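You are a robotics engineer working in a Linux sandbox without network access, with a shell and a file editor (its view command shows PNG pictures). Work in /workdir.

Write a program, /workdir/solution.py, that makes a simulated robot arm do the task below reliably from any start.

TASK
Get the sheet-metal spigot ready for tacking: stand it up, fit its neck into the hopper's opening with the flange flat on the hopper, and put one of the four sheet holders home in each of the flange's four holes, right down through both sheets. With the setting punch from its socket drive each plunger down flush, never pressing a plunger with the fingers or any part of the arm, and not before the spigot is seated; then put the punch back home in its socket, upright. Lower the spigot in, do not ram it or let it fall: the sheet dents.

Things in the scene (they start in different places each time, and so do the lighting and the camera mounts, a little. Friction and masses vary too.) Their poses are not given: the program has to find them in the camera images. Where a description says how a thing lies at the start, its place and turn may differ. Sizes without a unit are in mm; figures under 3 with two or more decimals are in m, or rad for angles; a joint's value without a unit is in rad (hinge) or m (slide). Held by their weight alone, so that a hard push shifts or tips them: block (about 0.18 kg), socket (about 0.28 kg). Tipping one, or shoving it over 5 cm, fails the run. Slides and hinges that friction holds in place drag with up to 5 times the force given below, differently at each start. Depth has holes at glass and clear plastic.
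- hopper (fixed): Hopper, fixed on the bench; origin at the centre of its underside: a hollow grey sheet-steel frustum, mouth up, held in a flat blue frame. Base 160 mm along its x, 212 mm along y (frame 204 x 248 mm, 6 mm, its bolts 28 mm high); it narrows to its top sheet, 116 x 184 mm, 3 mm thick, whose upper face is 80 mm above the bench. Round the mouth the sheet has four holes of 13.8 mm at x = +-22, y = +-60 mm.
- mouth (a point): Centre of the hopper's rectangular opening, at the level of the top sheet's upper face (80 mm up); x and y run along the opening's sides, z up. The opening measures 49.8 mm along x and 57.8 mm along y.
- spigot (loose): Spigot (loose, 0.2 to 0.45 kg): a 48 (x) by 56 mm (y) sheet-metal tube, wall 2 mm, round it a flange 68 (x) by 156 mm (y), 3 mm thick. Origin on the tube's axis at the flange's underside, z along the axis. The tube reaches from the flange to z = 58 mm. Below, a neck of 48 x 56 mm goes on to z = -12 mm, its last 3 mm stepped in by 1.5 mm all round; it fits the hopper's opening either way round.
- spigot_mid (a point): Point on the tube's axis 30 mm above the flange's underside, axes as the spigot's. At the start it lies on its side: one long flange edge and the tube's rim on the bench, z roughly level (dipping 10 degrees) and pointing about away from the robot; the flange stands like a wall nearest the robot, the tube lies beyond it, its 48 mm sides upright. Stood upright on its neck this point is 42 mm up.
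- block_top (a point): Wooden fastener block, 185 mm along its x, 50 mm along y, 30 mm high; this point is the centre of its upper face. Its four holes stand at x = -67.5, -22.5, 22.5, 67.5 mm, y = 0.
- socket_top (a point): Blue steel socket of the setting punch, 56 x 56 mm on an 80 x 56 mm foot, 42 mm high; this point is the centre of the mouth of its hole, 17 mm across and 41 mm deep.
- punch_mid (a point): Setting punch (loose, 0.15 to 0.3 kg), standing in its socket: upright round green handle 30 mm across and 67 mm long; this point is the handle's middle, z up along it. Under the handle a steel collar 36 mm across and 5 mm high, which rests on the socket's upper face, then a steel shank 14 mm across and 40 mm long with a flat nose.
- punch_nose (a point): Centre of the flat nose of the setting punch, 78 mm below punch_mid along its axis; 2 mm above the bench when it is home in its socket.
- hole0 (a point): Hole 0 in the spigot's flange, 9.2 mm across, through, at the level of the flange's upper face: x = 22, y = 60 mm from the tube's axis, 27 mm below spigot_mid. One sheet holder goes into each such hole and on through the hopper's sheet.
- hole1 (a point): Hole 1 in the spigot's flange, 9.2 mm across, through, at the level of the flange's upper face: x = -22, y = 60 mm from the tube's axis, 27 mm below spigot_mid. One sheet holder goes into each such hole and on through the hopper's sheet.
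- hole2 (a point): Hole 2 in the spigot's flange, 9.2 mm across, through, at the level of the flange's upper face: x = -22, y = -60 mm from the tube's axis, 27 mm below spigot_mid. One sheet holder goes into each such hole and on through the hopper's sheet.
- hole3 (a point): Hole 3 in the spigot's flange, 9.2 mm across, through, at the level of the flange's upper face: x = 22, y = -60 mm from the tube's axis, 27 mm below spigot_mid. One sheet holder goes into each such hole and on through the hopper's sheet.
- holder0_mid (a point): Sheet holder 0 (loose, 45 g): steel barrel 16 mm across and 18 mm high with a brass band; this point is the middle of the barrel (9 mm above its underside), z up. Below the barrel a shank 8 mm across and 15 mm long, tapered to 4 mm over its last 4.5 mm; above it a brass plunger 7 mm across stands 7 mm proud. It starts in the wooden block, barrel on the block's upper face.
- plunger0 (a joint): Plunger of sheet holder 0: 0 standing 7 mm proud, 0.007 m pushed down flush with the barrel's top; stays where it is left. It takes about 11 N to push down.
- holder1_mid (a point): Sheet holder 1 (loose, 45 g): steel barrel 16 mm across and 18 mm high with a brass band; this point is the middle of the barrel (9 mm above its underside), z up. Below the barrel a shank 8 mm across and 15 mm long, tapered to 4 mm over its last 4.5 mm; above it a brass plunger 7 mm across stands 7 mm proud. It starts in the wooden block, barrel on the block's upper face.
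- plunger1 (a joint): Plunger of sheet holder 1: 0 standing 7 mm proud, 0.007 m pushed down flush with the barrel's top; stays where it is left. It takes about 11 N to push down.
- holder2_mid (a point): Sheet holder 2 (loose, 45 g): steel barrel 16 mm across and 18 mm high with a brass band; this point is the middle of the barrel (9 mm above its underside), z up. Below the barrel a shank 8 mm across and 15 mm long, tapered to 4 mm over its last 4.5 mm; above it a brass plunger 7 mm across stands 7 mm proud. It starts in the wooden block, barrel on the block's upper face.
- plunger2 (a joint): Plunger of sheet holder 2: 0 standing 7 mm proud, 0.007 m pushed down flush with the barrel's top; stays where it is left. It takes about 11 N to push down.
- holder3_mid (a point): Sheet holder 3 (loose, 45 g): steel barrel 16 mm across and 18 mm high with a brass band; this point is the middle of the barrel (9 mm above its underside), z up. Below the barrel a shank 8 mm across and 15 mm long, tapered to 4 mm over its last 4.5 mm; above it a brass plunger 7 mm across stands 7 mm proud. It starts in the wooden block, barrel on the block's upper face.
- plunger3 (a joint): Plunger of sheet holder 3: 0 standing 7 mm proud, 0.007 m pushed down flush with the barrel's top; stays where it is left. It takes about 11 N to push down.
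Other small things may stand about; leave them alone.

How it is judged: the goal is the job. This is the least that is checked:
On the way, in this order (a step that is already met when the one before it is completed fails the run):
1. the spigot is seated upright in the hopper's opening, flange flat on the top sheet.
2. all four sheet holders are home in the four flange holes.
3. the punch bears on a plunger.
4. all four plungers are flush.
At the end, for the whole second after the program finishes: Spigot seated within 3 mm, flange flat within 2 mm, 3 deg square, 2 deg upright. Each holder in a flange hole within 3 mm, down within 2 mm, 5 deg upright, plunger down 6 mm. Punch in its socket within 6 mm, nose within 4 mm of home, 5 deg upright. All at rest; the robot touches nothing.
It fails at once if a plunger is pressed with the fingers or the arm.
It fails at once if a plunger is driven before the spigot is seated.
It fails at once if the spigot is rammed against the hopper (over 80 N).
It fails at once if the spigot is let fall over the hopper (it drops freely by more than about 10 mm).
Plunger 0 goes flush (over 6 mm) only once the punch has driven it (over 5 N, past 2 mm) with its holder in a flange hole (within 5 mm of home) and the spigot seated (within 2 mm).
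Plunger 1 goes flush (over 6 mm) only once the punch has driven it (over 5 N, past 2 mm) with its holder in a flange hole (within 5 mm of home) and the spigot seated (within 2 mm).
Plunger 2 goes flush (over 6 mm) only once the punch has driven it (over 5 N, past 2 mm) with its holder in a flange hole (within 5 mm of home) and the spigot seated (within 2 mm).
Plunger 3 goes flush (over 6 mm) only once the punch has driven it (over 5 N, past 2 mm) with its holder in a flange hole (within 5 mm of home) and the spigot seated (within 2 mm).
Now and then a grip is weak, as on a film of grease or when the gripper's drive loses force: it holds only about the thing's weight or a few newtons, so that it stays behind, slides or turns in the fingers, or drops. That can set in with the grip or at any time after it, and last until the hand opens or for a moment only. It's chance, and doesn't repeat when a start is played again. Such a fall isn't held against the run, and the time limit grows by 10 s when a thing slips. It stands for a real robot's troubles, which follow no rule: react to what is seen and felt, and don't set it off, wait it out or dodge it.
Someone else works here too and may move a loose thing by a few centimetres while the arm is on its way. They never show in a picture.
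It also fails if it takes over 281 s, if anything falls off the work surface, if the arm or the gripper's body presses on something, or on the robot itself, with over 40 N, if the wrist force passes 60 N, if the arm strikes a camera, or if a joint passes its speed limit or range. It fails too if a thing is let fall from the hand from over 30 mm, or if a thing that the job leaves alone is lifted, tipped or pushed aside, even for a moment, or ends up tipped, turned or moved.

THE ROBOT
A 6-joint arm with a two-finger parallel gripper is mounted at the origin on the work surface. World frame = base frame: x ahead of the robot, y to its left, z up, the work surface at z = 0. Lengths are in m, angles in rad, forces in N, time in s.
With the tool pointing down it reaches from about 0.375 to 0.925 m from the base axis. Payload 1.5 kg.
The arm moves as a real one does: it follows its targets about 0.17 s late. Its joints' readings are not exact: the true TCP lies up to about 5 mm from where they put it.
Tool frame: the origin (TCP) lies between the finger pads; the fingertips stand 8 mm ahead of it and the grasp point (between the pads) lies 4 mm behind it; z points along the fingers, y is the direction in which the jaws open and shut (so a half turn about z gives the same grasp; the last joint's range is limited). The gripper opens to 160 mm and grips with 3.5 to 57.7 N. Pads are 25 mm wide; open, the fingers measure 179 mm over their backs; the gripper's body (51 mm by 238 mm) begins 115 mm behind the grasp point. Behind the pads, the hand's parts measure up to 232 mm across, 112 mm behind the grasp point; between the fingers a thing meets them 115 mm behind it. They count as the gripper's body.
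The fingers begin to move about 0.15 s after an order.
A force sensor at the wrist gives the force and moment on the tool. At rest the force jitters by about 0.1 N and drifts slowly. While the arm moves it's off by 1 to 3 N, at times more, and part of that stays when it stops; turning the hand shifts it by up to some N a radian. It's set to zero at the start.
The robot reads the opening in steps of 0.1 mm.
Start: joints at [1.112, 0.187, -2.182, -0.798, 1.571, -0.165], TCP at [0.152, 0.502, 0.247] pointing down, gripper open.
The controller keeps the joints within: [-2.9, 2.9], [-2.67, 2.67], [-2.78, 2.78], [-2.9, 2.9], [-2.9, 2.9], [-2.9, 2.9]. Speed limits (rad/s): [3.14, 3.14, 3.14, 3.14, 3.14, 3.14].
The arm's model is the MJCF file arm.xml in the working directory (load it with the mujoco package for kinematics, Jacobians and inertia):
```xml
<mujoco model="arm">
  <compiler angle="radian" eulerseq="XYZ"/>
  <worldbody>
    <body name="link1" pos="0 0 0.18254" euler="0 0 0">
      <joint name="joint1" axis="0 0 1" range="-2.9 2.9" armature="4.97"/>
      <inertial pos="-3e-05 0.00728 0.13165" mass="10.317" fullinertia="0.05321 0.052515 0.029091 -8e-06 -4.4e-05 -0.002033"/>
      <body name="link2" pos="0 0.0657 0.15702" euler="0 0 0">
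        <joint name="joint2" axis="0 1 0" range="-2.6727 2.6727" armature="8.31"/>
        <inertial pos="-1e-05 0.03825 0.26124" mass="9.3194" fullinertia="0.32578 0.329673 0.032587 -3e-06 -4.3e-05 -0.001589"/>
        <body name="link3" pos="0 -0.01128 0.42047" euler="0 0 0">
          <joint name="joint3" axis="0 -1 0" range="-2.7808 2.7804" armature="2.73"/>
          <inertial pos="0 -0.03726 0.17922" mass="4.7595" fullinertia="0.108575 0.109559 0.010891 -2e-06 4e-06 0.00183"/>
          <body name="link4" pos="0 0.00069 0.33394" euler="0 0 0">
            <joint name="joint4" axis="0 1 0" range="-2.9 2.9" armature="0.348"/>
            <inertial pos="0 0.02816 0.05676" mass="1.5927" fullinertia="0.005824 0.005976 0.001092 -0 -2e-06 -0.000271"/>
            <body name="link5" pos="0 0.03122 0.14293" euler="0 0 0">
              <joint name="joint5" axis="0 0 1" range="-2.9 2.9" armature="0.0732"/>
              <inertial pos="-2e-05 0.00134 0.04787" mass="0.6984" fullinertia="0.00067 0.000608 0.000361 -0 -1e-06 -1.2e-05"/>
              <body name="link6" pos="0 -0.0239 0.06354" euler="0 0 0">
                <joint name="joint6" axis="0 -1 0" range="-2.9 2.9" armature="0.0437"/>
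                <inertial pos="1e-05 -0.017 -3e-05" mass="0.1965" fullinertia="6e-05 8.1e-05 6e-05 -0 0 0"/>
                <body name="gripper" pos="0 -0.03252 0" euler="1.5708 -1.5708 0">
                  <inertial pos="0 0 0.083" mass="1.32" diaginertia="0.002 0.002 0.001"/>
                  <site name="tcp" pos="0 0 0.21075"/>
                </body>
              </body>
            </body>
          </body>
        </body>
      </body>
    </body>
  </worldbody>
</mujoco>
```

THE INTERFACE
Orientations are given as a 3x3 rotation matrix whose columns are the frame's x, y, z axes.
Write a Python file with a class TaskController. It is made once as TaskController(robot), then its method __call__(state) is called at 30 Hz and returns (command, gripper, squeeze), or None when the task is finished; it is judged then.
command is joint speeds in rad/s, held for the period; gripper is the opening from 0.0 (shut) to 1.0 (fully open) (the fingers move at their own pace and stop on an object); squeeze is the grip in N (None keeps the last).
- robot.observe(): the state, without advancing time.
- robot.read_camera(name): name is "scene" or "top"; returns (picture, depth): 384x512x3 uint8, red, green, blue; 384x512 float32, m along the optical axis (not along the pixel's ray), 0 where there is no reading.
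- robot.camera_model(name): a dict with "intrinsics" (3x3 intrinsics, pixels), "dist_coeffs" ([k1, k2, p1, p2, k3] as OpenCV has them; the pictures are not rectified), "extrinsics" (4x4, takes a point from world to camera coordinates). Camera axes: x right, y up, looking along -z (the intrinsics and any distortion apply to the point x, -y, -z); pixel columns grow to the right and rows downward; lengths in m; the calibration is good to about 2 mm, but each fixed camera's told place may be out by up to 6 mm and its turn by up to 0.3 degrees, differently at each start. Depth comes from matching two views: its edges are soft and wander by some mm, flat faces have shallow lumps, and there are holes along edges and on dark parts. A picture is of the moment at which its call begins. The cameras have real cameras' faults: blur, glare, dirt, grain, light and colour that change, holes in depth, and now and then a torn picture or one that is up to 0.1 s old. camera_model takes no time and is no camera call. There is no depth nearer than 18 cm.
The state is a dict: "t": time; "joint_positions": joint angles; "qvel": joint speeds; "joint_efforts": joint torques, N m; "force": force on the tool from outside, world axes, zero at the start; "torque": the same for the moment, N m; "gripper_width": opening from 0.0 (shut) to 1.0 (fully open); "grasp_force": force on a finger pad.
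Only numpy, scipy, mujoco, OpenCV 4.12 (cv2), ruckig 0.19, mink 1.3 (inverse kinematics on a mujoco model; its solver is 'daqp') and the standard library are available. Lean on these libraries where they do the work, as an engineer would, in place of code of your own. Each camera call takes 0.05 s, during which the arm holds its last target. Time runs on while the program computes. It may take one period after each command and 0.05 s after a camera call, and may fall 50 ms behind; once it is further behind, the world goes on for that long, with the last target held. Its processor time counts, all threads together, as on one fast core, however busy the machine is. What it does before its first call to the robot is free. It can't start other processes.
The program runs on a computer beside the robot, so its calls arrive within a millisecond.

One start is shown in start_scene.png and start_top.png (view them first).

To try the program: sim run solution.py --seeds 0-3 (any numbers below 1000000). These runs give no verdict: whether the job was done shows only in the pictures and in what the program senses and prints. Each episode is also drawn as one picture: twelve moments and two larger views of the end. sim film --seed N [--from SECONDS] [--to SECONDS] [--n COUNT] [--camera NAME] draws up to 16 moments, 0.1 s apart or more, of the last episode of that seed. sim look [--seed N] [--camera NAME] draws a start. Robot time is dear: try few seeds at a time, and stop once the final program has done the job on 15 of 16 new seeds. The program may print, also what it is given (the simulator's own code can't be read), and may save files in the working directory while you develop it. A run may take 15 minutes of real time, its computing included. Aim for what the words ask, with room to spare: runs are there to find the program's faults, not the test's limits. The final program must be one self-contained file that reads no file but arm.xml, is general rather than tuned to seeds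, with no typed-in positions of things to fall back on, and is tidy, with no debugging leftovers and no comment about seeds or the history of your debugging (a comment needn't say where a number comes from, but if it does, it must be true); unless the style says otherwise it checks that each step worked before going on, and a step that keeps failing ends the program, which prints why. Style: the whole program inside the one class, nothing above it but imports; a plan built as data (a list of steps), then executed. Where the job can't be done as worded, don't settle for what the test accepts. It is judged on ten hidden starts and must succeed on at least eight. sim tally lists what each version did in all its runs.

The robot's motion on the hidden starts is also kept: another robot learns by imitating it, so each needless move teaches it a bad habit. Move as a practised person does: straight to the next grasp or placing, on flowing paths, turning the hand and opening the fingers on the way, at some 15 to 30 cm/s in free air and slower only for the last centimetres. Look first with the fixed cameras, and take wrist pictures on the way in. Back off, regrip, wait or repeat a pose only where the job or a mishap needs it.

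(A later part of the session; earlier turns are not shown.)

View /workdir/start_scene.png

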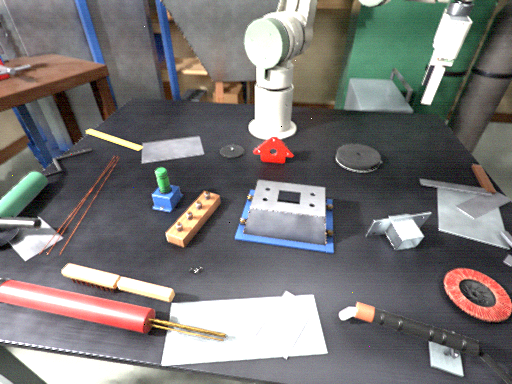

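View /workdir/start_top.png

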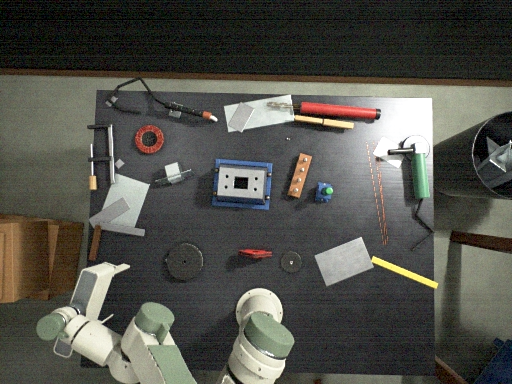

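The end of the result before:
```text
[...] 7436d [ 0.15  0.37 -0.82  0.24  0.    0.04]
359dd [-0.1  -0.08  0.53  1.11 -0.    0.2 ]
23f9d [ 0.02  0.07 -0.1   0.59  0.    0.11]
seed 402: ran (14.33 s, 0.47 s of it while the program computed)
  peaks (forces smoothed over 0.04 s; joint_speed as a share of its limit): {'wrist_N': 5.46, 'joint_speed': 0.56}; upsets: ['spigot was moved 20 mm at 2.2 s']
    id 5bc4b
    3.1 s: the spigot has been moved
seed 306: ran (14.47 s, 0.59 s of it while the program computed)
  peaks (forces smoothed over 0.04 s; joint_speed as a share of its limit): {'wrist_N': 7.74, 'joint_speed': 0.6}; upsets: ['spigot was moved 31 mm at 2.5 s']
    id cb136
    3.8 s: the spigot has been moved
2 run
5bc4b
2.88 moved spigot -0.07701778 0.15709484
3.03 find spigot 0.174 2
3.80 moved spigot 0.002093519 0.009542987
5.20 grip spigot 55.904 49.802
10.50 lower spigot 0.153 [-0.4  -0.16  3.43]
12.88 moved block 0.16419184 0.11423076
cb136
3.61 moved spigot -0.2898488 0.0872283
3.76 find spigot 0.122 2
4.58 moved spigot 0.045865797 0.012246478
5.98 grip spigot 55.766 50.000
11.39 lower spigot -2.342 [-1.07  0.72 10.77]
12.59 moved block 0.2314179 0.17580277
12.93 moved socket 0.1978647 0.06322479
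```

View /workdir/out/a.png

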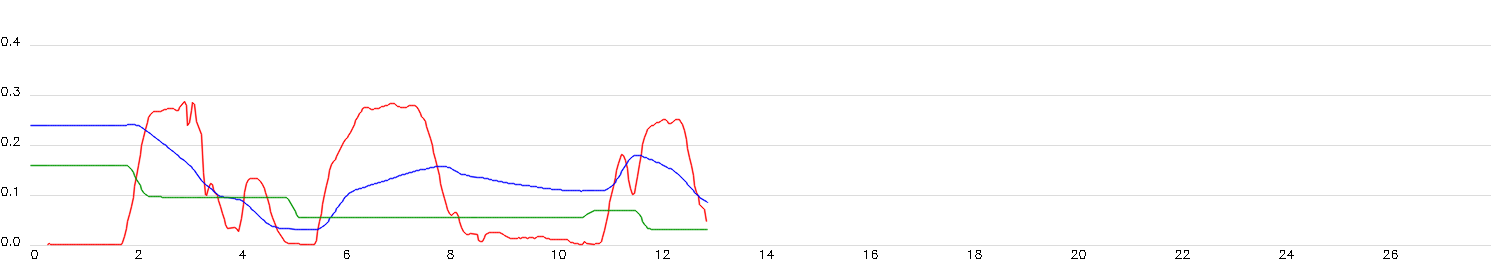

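```bash
cd /workdir && awk 'length>120' solution.py; md5sum solution.py; sim run solution.py --seeds 500-515 | grep -v "^  printed"
```

```text
565368998a554a52fd4db6c57f4bbb9d  solution.py
seed 500: ran (80.22 s, 2.45 s of it while the program computed)
  peaks (forces smoothed over 0.04 s; joint_speed as a share of its limit): {'wrist_N': 18.76, 'joint_speed': 0.58}; upsets: ['spigot was moved 22 mm at 3.3 s']
    3.8 s: the spigot has been moved
    Done in 78.9 s.
seed 501: ran (77.76 s, 1.76 s of it while the program computed)
  peaks (forces smoothed over 0.04 s; joint_speed as a share of its limit): {'wrist_N': 18.74, 'joint_speed': 0.59}
    Done in 76.5 s.
seed 502: ran (77.52 s, 1.72 s of it while the program computed)
  peaks (forces smoothed over 0.04 s; joint_speed as a share of its limit): {'wrist_N': 19.52, 'joint_speed': 0.59}; upsets: ['spigot was moved 20 mm at 3.0 s']
    3.7 s: the spigot has been moved
    Done in 76.2 s.
seed 503: ran (68.79 s, 1.29 s of it while the program computed)
  peaks (forces smoothed over 0.04 s; joint_speed as a share of its limit): {'wrist_N': 18.95, 'joint_speed': 0.55}
    Done in 67.5 s.
seed 504: ran (75.32 s, 1.52 s of it while the program computed)
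  peaks (forces smoothed over 0.04 s; joint_speed as a share of its limit): {'wrist_N': 20.73, 'joint_speed': 0.59}
    Done in 74.0 s.
seed 505: ran (72.92 s, 1.15 s of it while the program computed)
  peaks (forces smoothed over 0.04 s; joint_speed as a share of its limit): {'wrist_N': 18.33, 'joint_speed': 0.58}
    Done in 71.6 s.
seed 506: ran (78.76 s, 2.06 s of it while the program computed)
  peaks (forces smoothed over 0.04 s; joint_speed as a share of its limit): {'wrist_N': 18.16, 'joint_speed': 0.59}; upsets: ['spigot was moved 34 mm at 3.7 s']
    4.3 s: the spigot has been moved
    Done in 77.5 s.
seed 507: ran (78.28 s, 1.52 s of it while the program computed)
  peaks (forces smoothed over 0.04 s; joint_speed as a share of its limit): {'wrist_N': 25.93, 'joint_speed': 0.59}
    Done in 77.0 s.
seed 508: ran (77.7 s, 1.9 s of it while the program computed)
  peaks (forces smoothed over 0.04 s; joint_speed as a share of its limit): {'wrist_N': 18.84, 'joint_speed': 0.48}; upsets: ['spigot was moved 34 mm at 3.1 s']
    3.8 s: the spigot has been moved
    Done in 76.4 s.
seed 509: ran (71.89 s, 1.02 s of it while the program computed)
  peaks (forces smoothed over 0.04 s; joint_speed as a share of its limit): {'wrist_N': 19.5, 'joint_speed': 0.55}
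    Done in 70.6 s.
seed 510: ran (76.07 s, 1.83 s of it while the program computed)
  peaks (forces smoothed over 0.04 s; joint_speed as a share of its limit): {'wrist_N': 18.96, 'joint_speed': 0.59}
    Done in 74.8 s.
seed 511: ran (67.8 s, 1.0 s of it while the program computed)
  peaks (forces smoothed over 0.04 s; joint_speed as a share of its limit): {'wrist_N': 19.98, 'joint_speed': 0.55}
    Done in 66.5 s.
seed 512: ran (81.22 s, 1.68 s of it while the program computed)
  peaks (forces smoothed over 0.04 s; joint_speed as a share of its limit): {'wrist_N': 19.03, 'joint_speed': 0.59}
    Done in 79.9 s.
seed 513: ran (76.81 s, 1.74 s of it while the program computed)
  peaks (forces smoothed over 0.04 s; joint_speed as a share of its limit): {'wrist_N': 19.58, 'joint_speed': 0.58}; upsets: ['spigot was moved 31 mm at 3.0 s']
    3.6 s: the spigot has been moved
    Done in 75.5 s.
seed 514: ran (68.82 s, 1.18 s of it while the program computed)
  peaks (forces smoothed over 0.04 s; joint_speed as a share of its limit): {'wrist_N': 17.89, 'joint_speed': 0.56}
    Done in 67.5 s.
seed 515: ran (69.43 s, 1.36 s of it while the program computed)
  peaks (forces smoothed over 0.04 s; joint_speed as a share of its limit): {'wrist_N': 19.12, 'joint_speed': 0.46}
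    Done in 68.1 s.
seed 500 drawn, picture: /workdir/pics/film_148_500.png
seed 501 drawn, picture: /workdir/pics/film_148_501.png
seed 502 drawn, picture: /workdir/pics/film_148_502.png
seed 503 drawn, picture: /workdir/pics/film_148_503.png
seed 504 drawn, picture: /workdir/pics/film_148_504.png
seed 505 drawn, picture: /workdir/pics/film_148_505.png
seed 506 drawn, picture: /workdir/pics/film_148_506.png
seed 507 drawn, picture: /workdir/pics/film_148_507.png
seed 508 drawn, picture: /workdir/pics/film_148_508.png
seed 509 drawn, picture: /workdir/pics/film_148_509.png
seed 510 drawn, picture: /workdir/pics/film_148_510.png
seed 511 drawn, picture: /workdir/pics/film_148_511.png
seed 512 drawn, picture: /workdir/pics/film_148_512.png
seed 513 drawn, picture: /workdir/pics/film_148_513.png
seed 514 drawn, picture: /workdir/pics/film_148_514.png
seed 515 drawn, picture: /workdir/pics/film_148_515.png
16 run
```

```bash
cd /workdir && md5sum solution.py && ls pics/film_*_5[01]?.png && python -c "
import cv2,numpy as np,glob
for k,r in enumerate([range(500,504),range(504,508),range(508,512),range(512,516)]):
    rows=[]
    for s in r:
        f=sorted(glob.glob(f'pics/film_*_{s}.png'))[-1]
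        im=cv2.imread(f)[675:]
        cv2.putText(im,str(s),(10,60),0,1.2,(0,0,255),3)
        rows.append(im)
    cv2.imwrite(f'/tmp/end{k}.png',np.vstack(rows))
"; sim tally | tail -40
```

View /tmp/end0.png

View /tmp/end1.png

View /tmp/end2.png

View /tmp/end3.png

```text
565368998a554a52fd4db6c57f4bbb9d  solution.py
pics/film_148_500.png
pics/film_148_501.png
pics/film_148_502.png
pics/film_148_503.png
pics/film_148_504.png
pics/film_148_505.png
pics/film_148_506.png
pics/film_148_507.png
pics/film_148_508.png
pics/film_148_509.png
pics/film_148_510.png
pics/film_148_511.png
pics/film_148_512.png
pics/film_148_513.png
pics/film_148_514.png
pics/film_148_515.png
versions 1-15: 43 runs
version 16, dev/run.py: 2 runs, on seeds 15,17; peak wrist force 23 N, highest fall 2 mm, largest shift of a thing to be left alone 2 mm
version 17, solution.py: 8 runs, on seeds 100-107; peak wrist force 21 N, highest fall 0 mm, largest shift of a thing to be left alone 4 mm
version 18, dev/run.py: 2 runs, on seeds 105-106; peak wrist force 8 N, highest fall 0 mm, largest shift of a thing to be left alone 0 mm
version 19, dev/run.py: 33 runs, on seeds 105,200-229,304,306; peak wrist force 10 N, highest fall 0 mm, largest shift of a thing to be left alone 0 mm
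version 20, solution.py: 10 runs, on seeds 105-106,300-307; peak wrist force 21 N, highest fall 0 mm, largest shift of a thing to be left alone 2 mm
version 21, dev/run.py: 2 runs, on seeds 11,304; peak wrist force 10 N, highest fall 0 mm, largest shift of a thing to be left alone 0 mm
version 22, dev/run.py: 3 runs, on seeds 304,402,413; peak wrist force 36 N, highest fall 0 mm, largest shift of a thing to be left alone 0 mm
version 23, solution.py: 16 runs, on seeds 400-415; peak wrist force 60 N, highest fall 0 mm, largest shift of a thing to be left alone 2 mm
version 24, dev/run.py: 5 runs, on seeds 402,408,410,413-414; peak wrist force 20 N, highest fall 0 mm, largest shift of a thing to be left alone 2 mm
version 25, dev/run.py: 6 runs, on seeds 103,105,300,306,402,404; peak wrist force 5 N, highest fall 0 mm, largest shift of a thing to be left alone 0 mm
version 26, dev/run.py: 2 runs, on seeds 306,402; peak wrist force 8 N, highest fall 0 mm, largest shift of a thing to be left alone 0 mm
version 27, solution.py as it stands: 16 runs, on seeds 500-515; peak wrist force 26 N, highest fall 0 mm, largest shift of a thing to be left alone 4 mm
```

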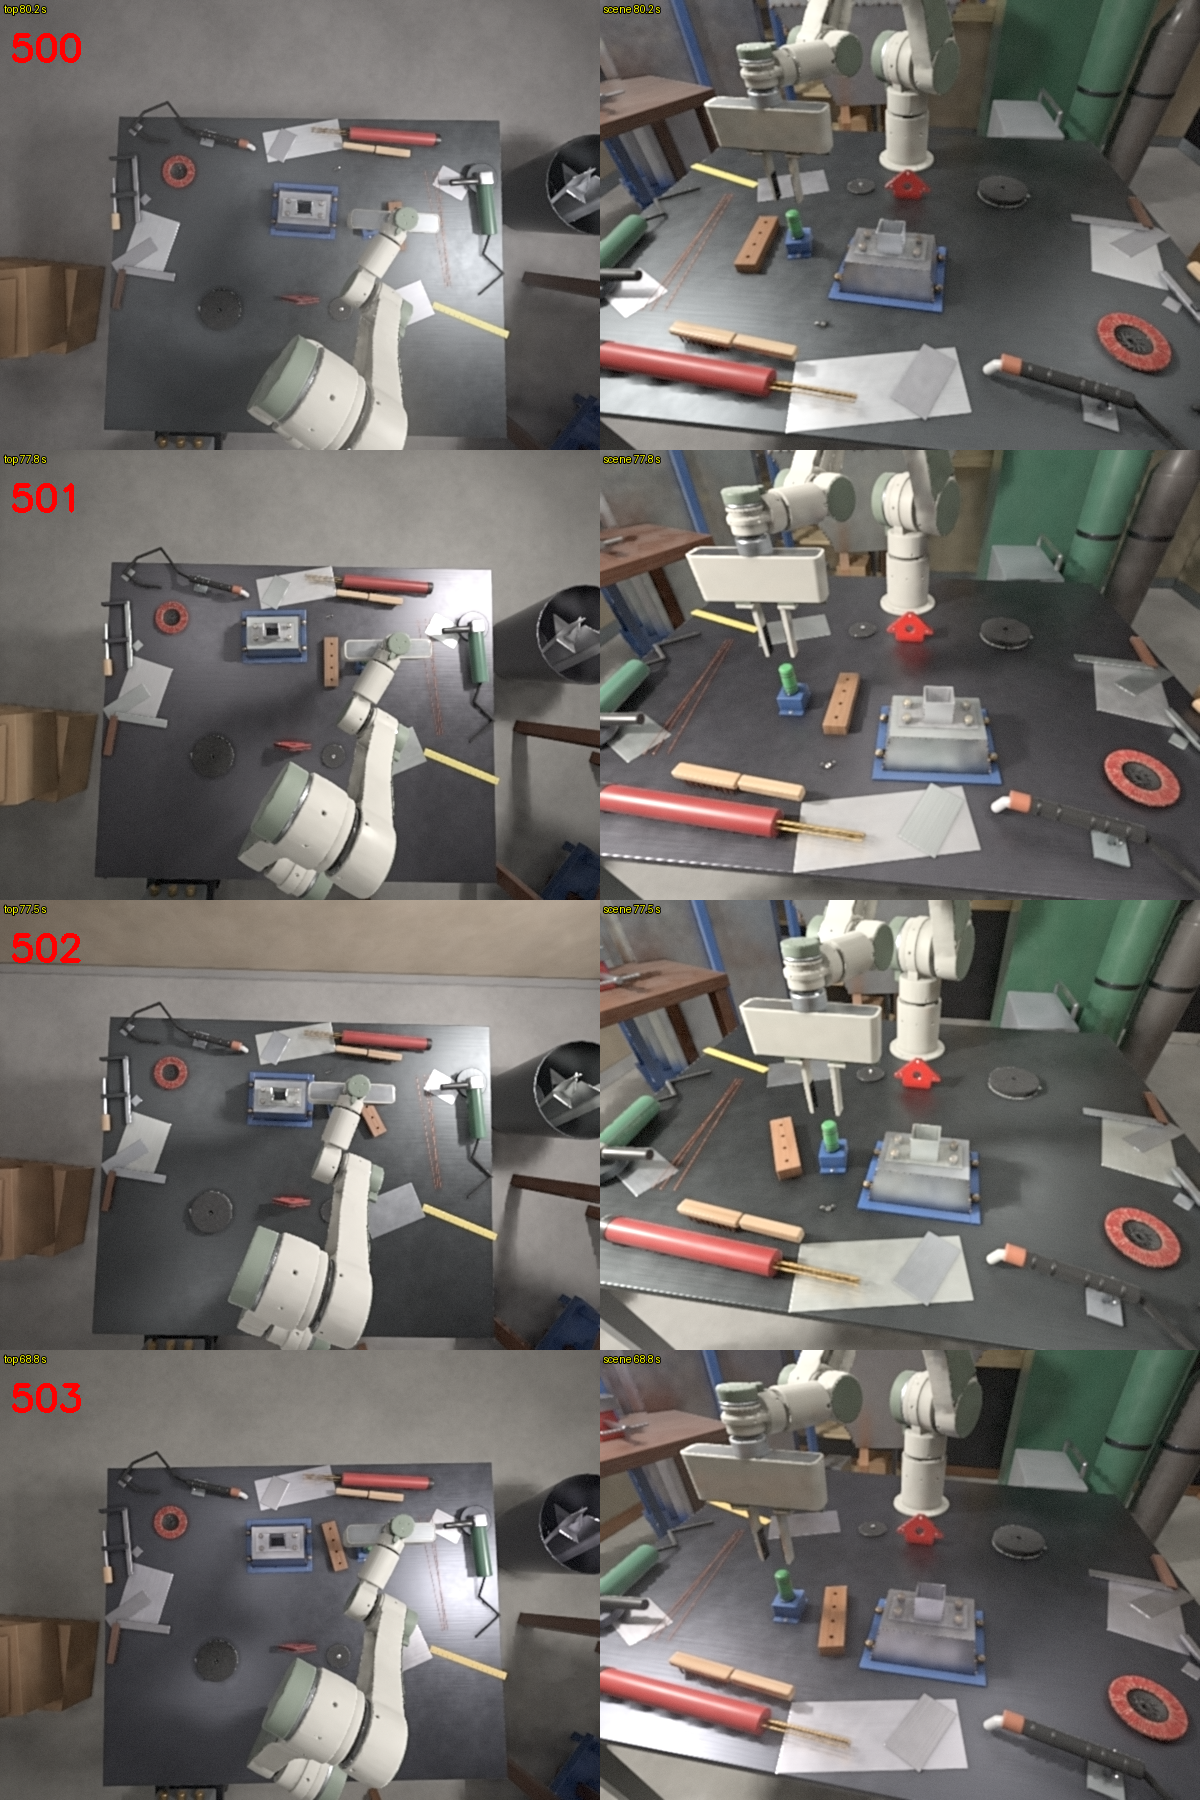

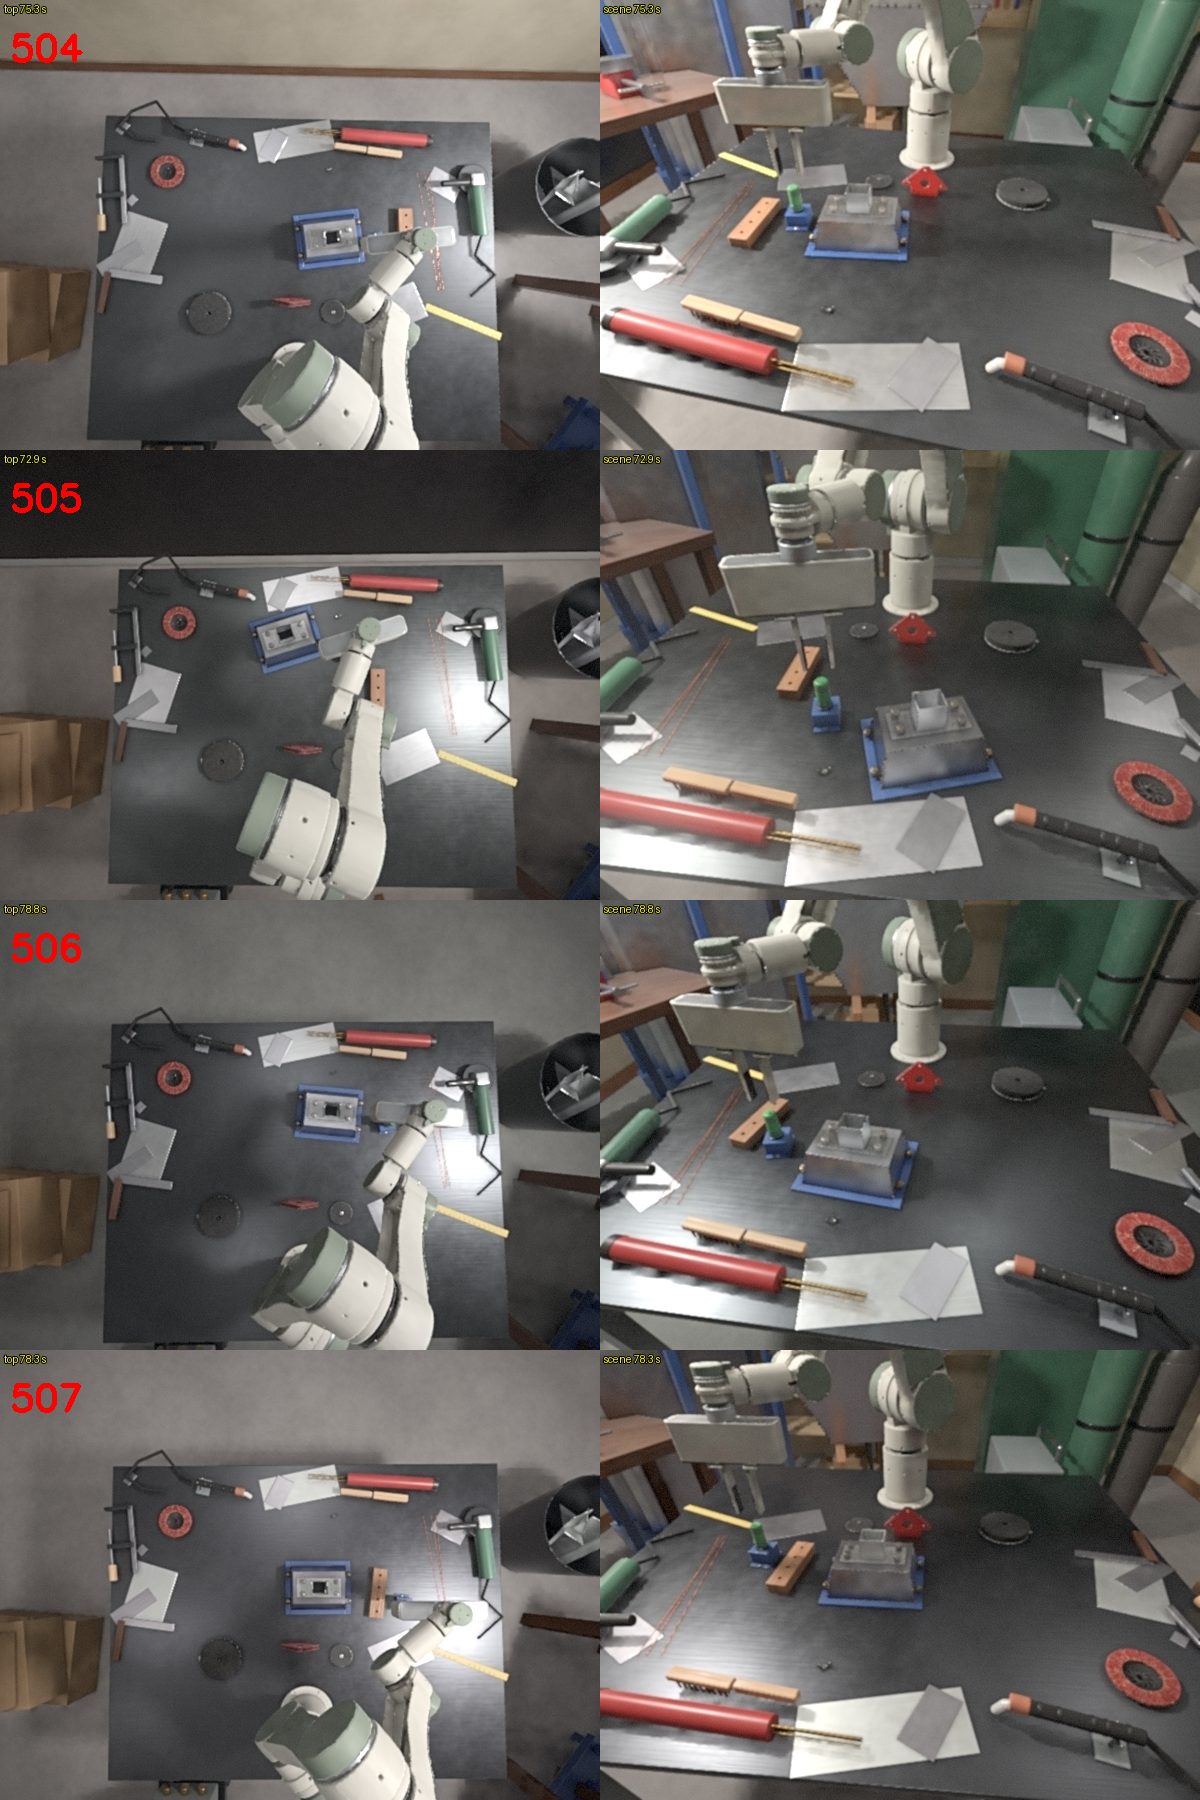

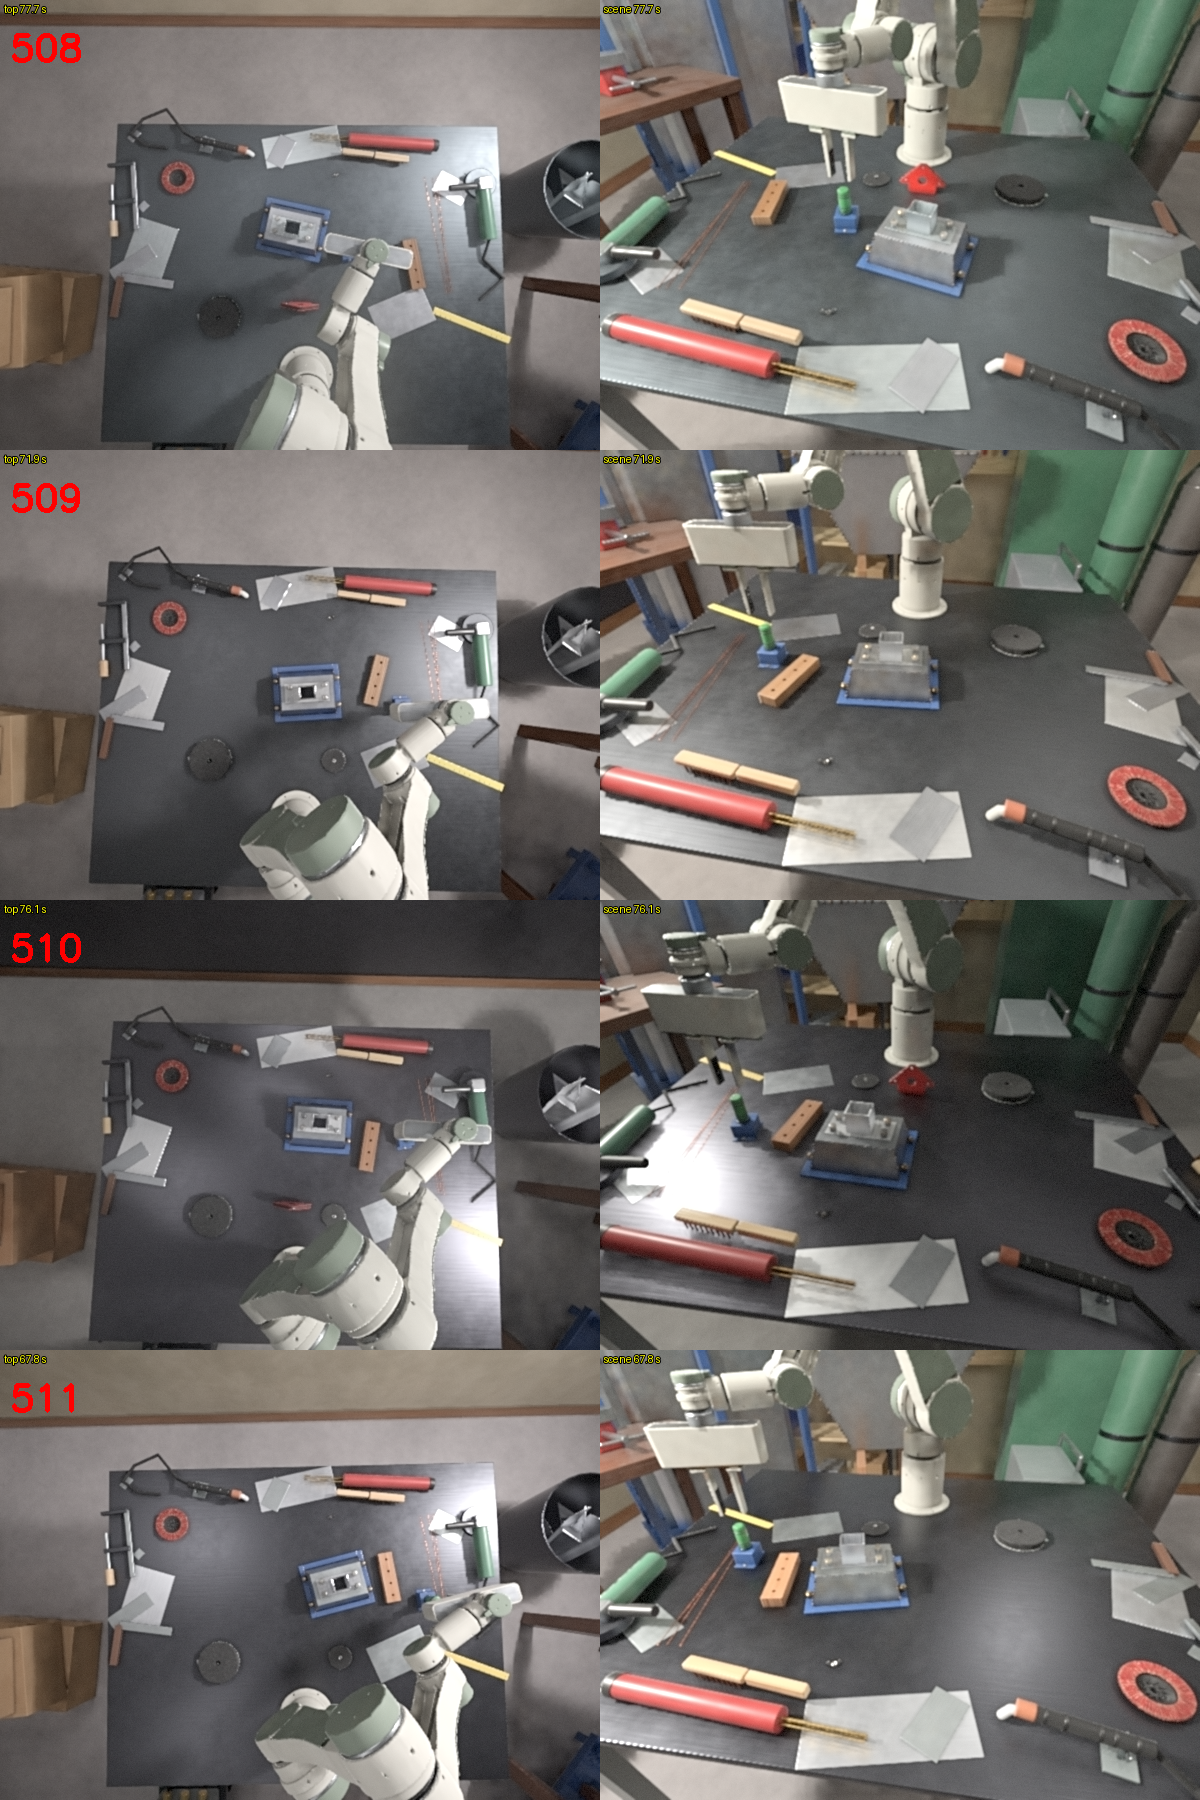

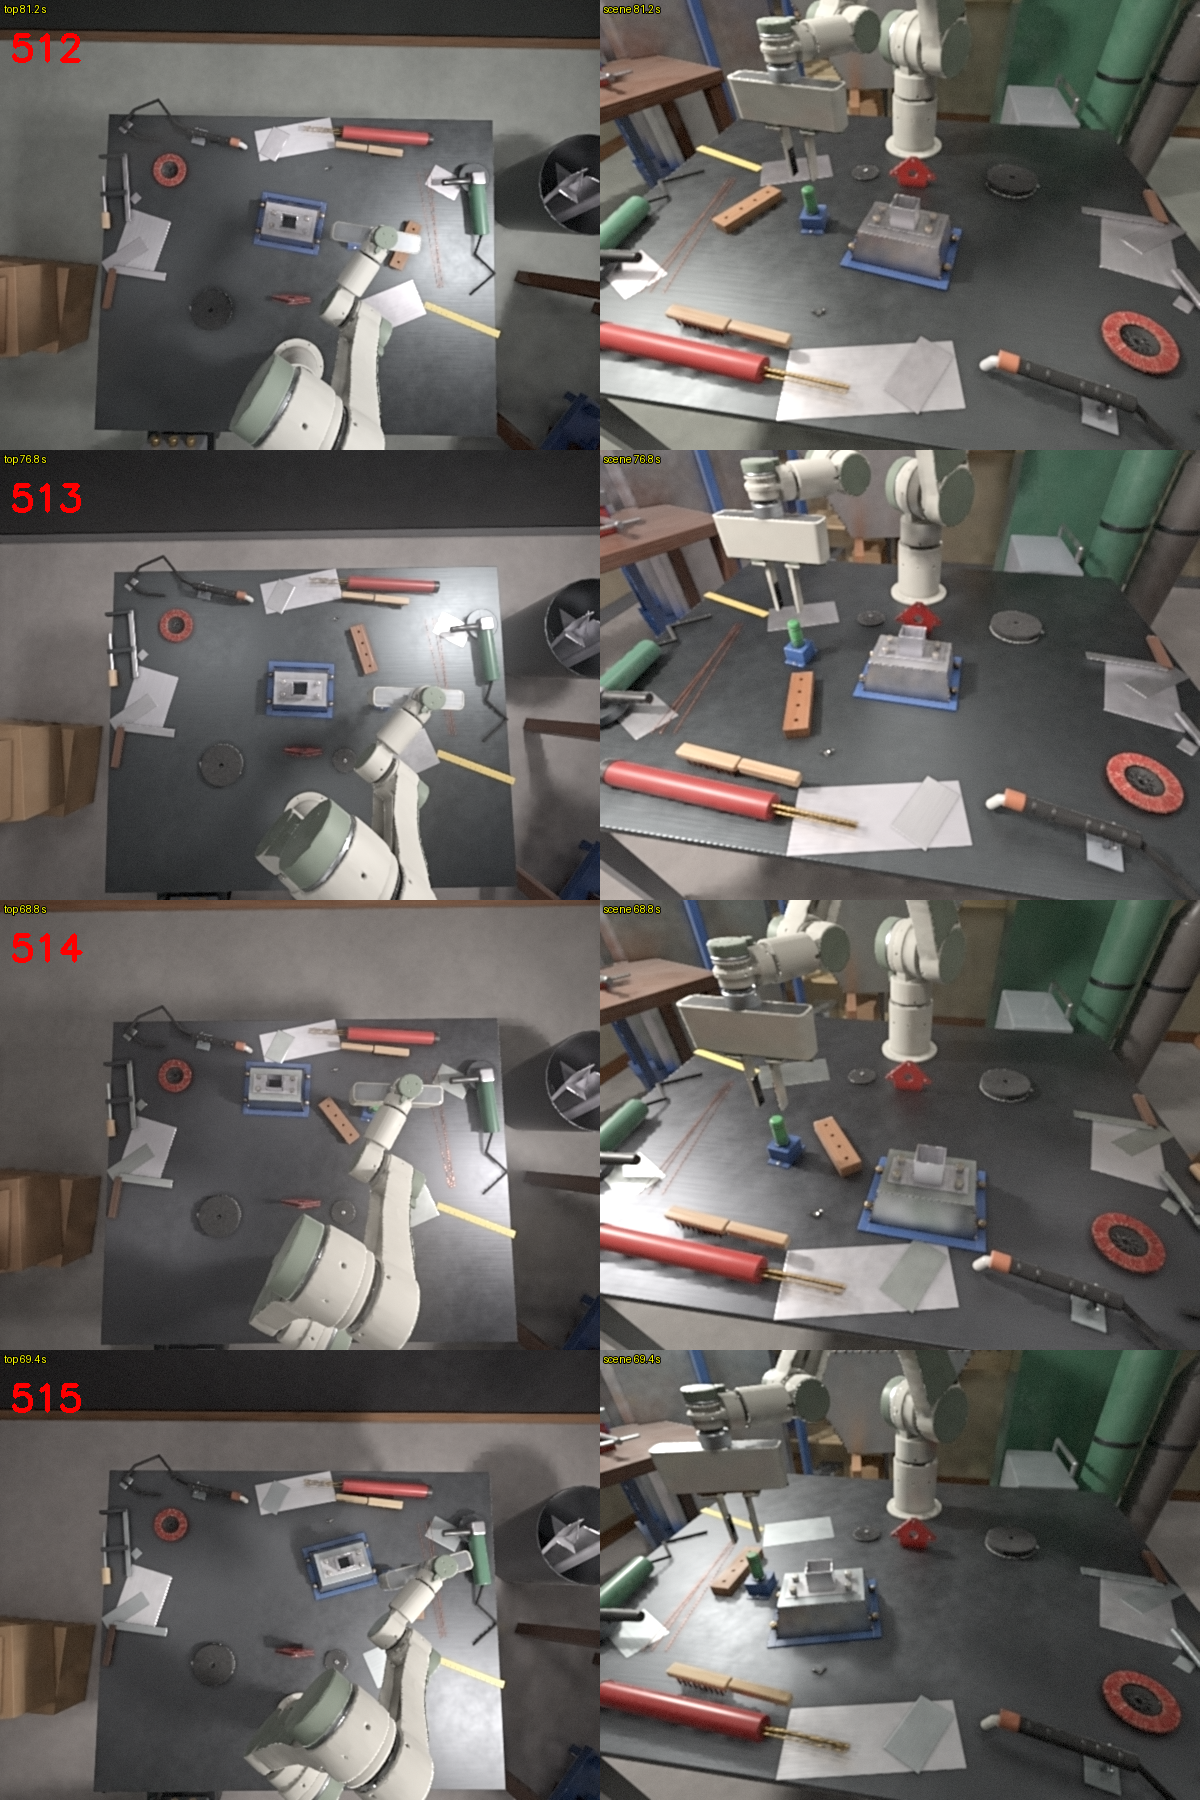

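```bash
cd /workdir && sim film --help 2>&1 | head -20; sim film --seed 511 --n 2 --camera scene; sim tally --help 2>&1 | head
```

View /workdir/pics/film_148_511.png

```text
usage: sim film [-h] [--seed SEED] [--from START] [--to STOP] [--n N]
                [--camera CAMERA]

options:
  -h, --help       show this help message and exit
  --seed SEED
  --from START
  --to STOP
  --n N
  --camera CAMERA
picture: /workdir/pics/part_5_511.png
usage: sim tally [-h] [program]

positional arguments:
  program

options:
  -h, --help  show this help message and exit
```

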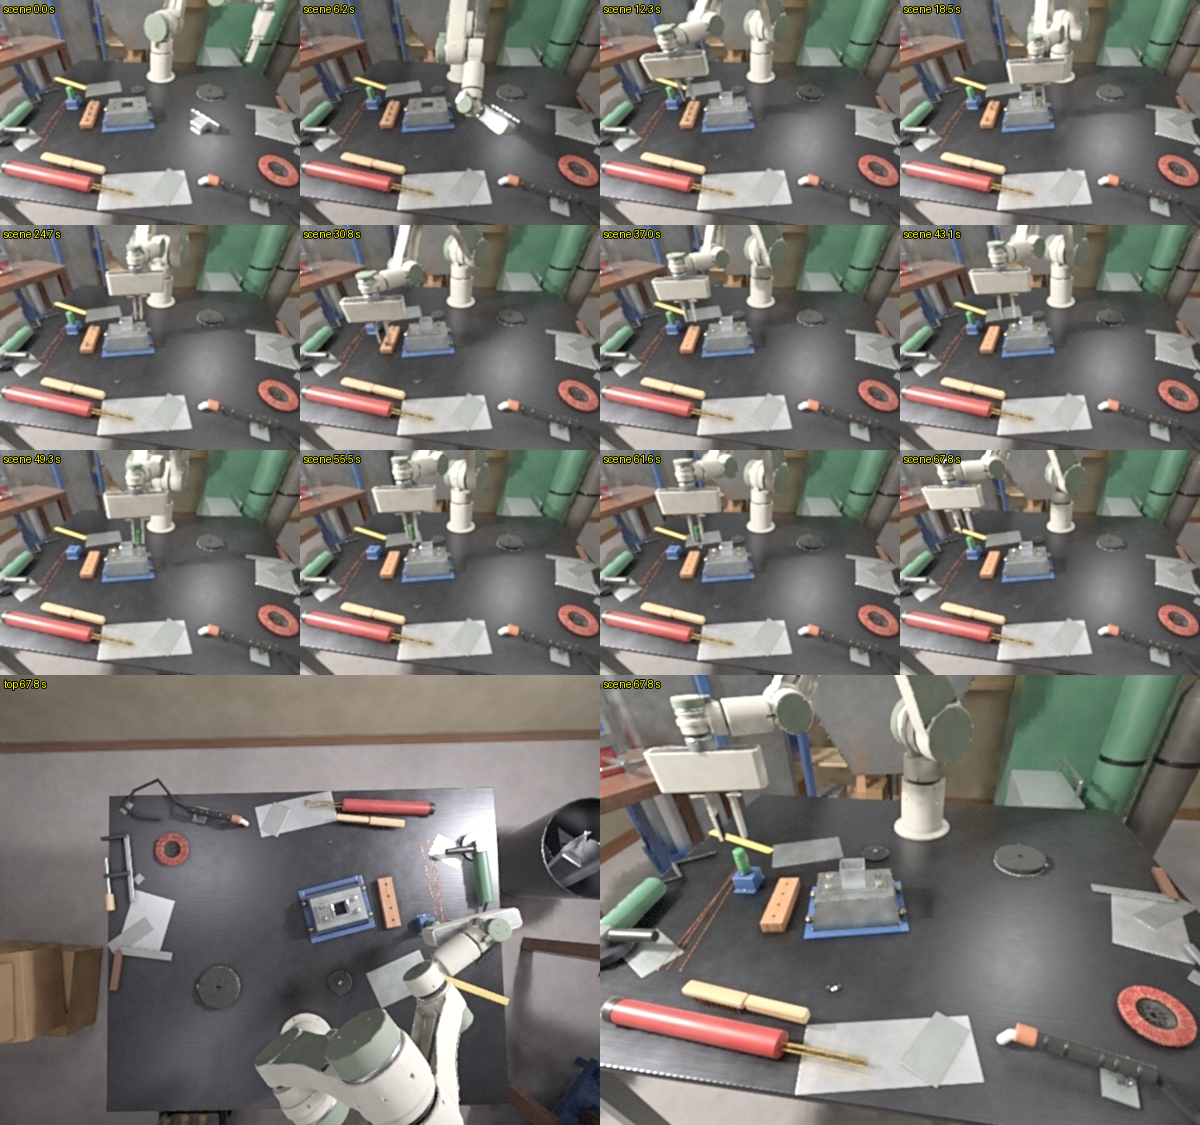

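```bash
cd /workdir && for s in $(seq 500 515); do sim film --seed $s --n 2 --camera scene; done > /tmp/parts.txt; cat /tmp/parts.txt | tail -2; python -c "
import cv2
f=[l.split()[-1] for l in open('/tmp/parts.txt')]
print(cv2.imread(f[0]).shape)"
```

View /workdir/pics/part_5_511.png

```text
picture: /workdir/pics/part_20_514.png
picture: /workdir/pics/part_21_515.png
(450, 1200, 3)
```

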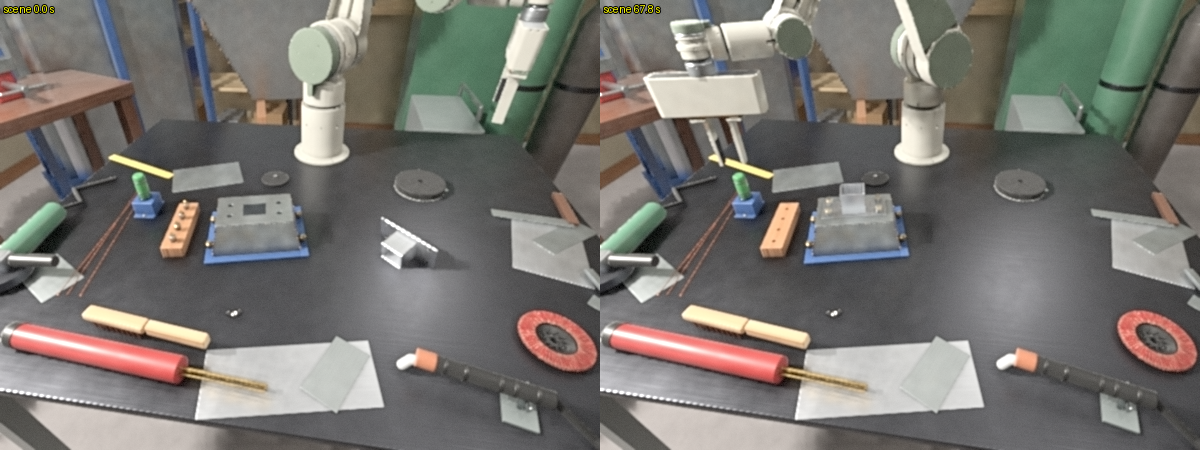

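```bash
cd /workdir && python -c "
import cv2,numpy as np
f=[l.split()[-1] for l in open('/tmp/parts.txt')]
t=[]
for p in f:
    im=cv2.imread(p).astype(np.float32);a,b=im[:,:600],im[:,600:]
    b=b*(a[250:].mean((0,1))/b[250:].mean((0,1)))
    d=np.abs(cv2.GaussianBlur(a-b,(0,0),.8)).max(2)
    o=a*.35;o[...,2]=np.clip(o[...,2]+np.clip(d-10,0,None)*8,0,255)
    o=o[120:400].astype(np.uint8).copy();cv2.putText(o,p[-7:-4],(5,25),0,.8,(0,255,255),2);t.append(o)
for k in (0,1):
    u=t[8*k:8*k+8];cv2.imwrite(f'/tmp/d{k}.png',np.vstack([np.hstack(u[i:i+2]) for i in range(0,8,2)]))
"
```

View /tmp/d0.png

View /tmp/d1.png

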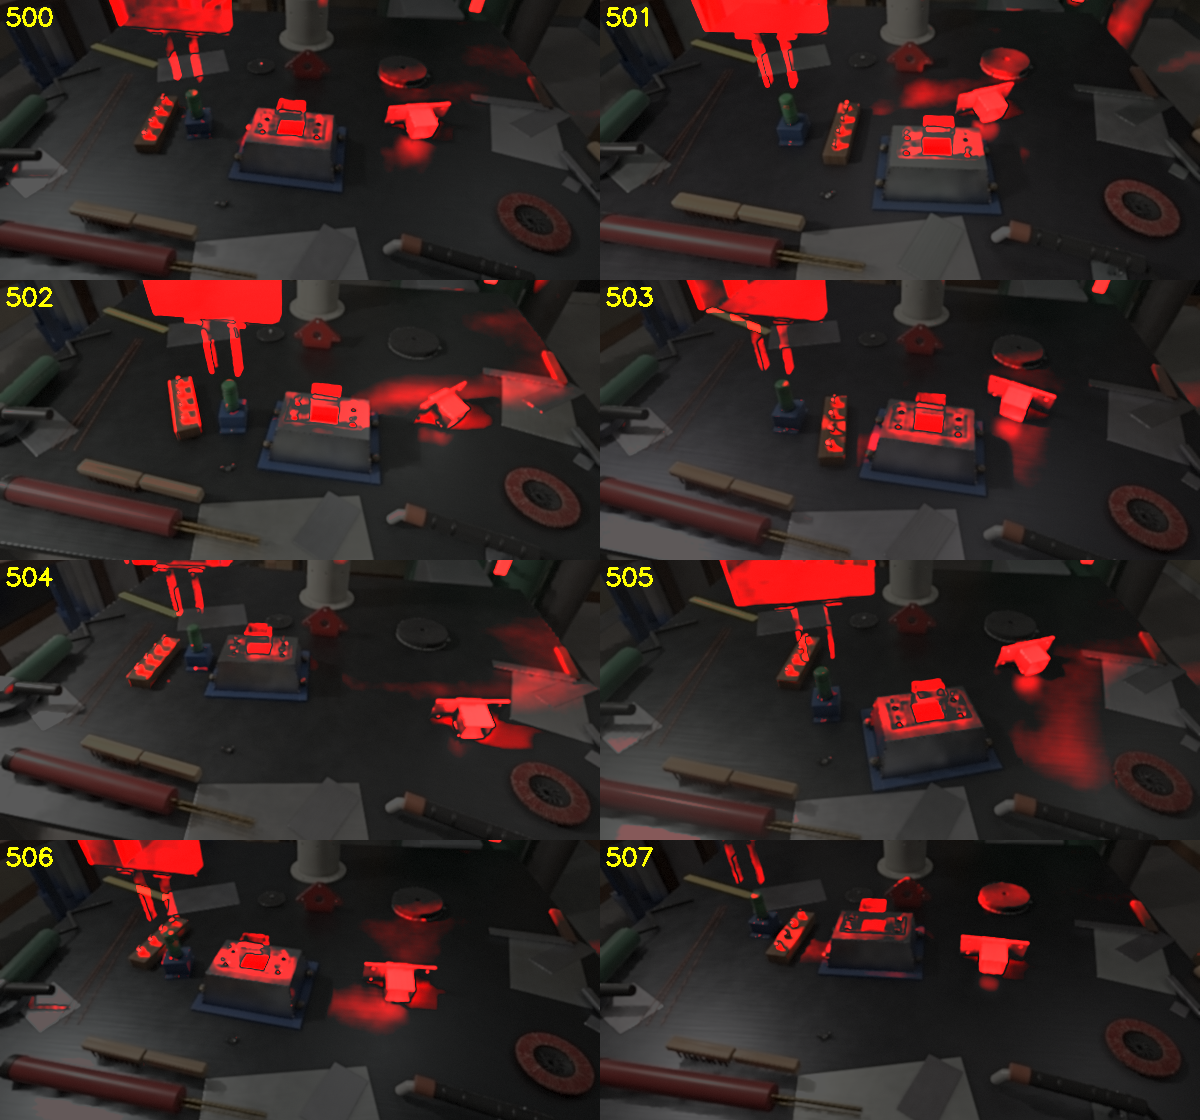

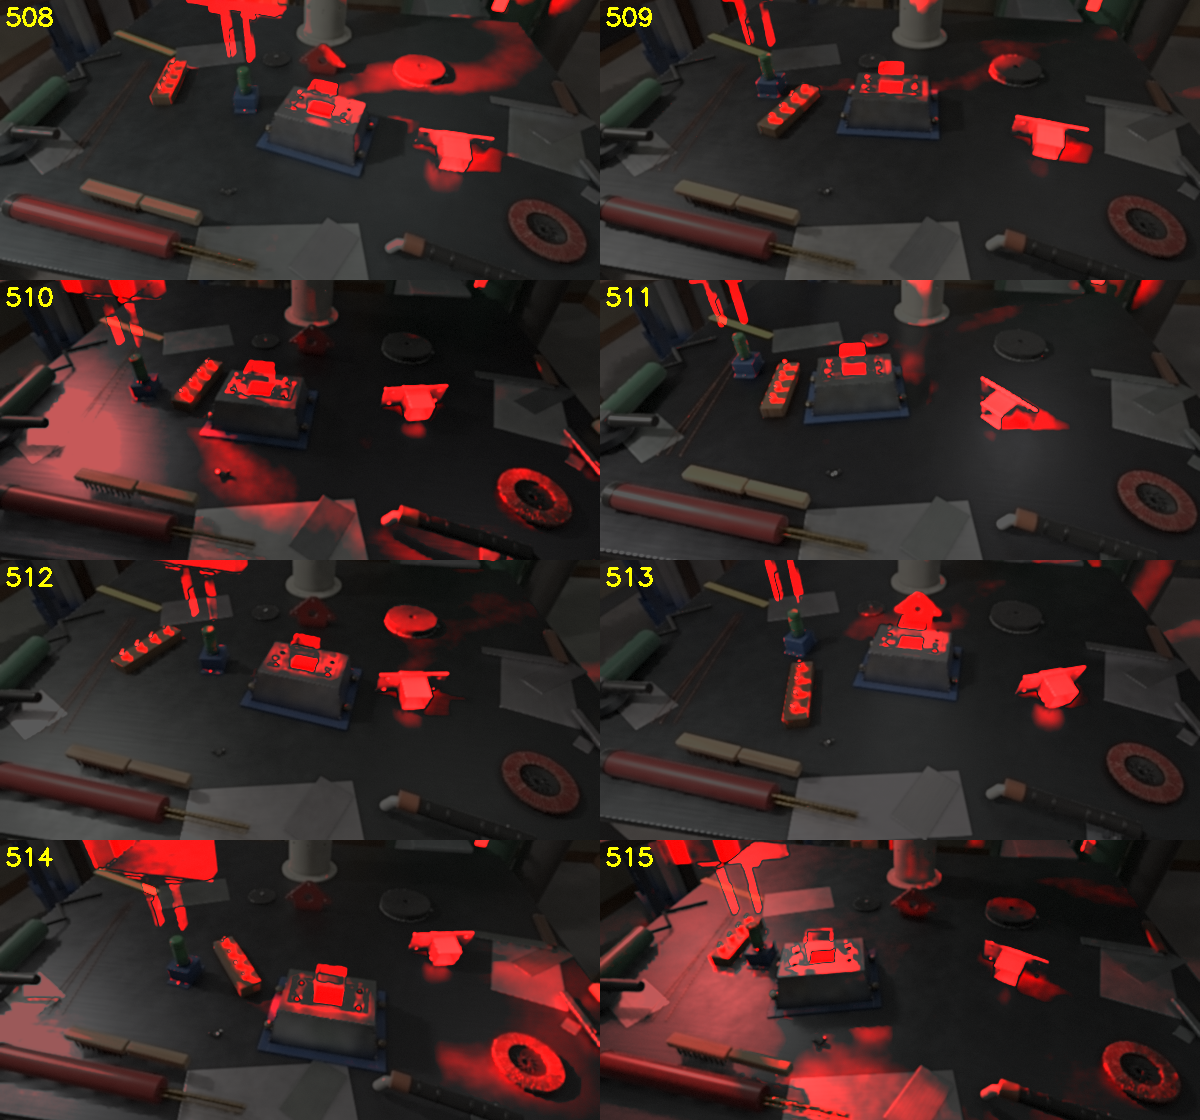

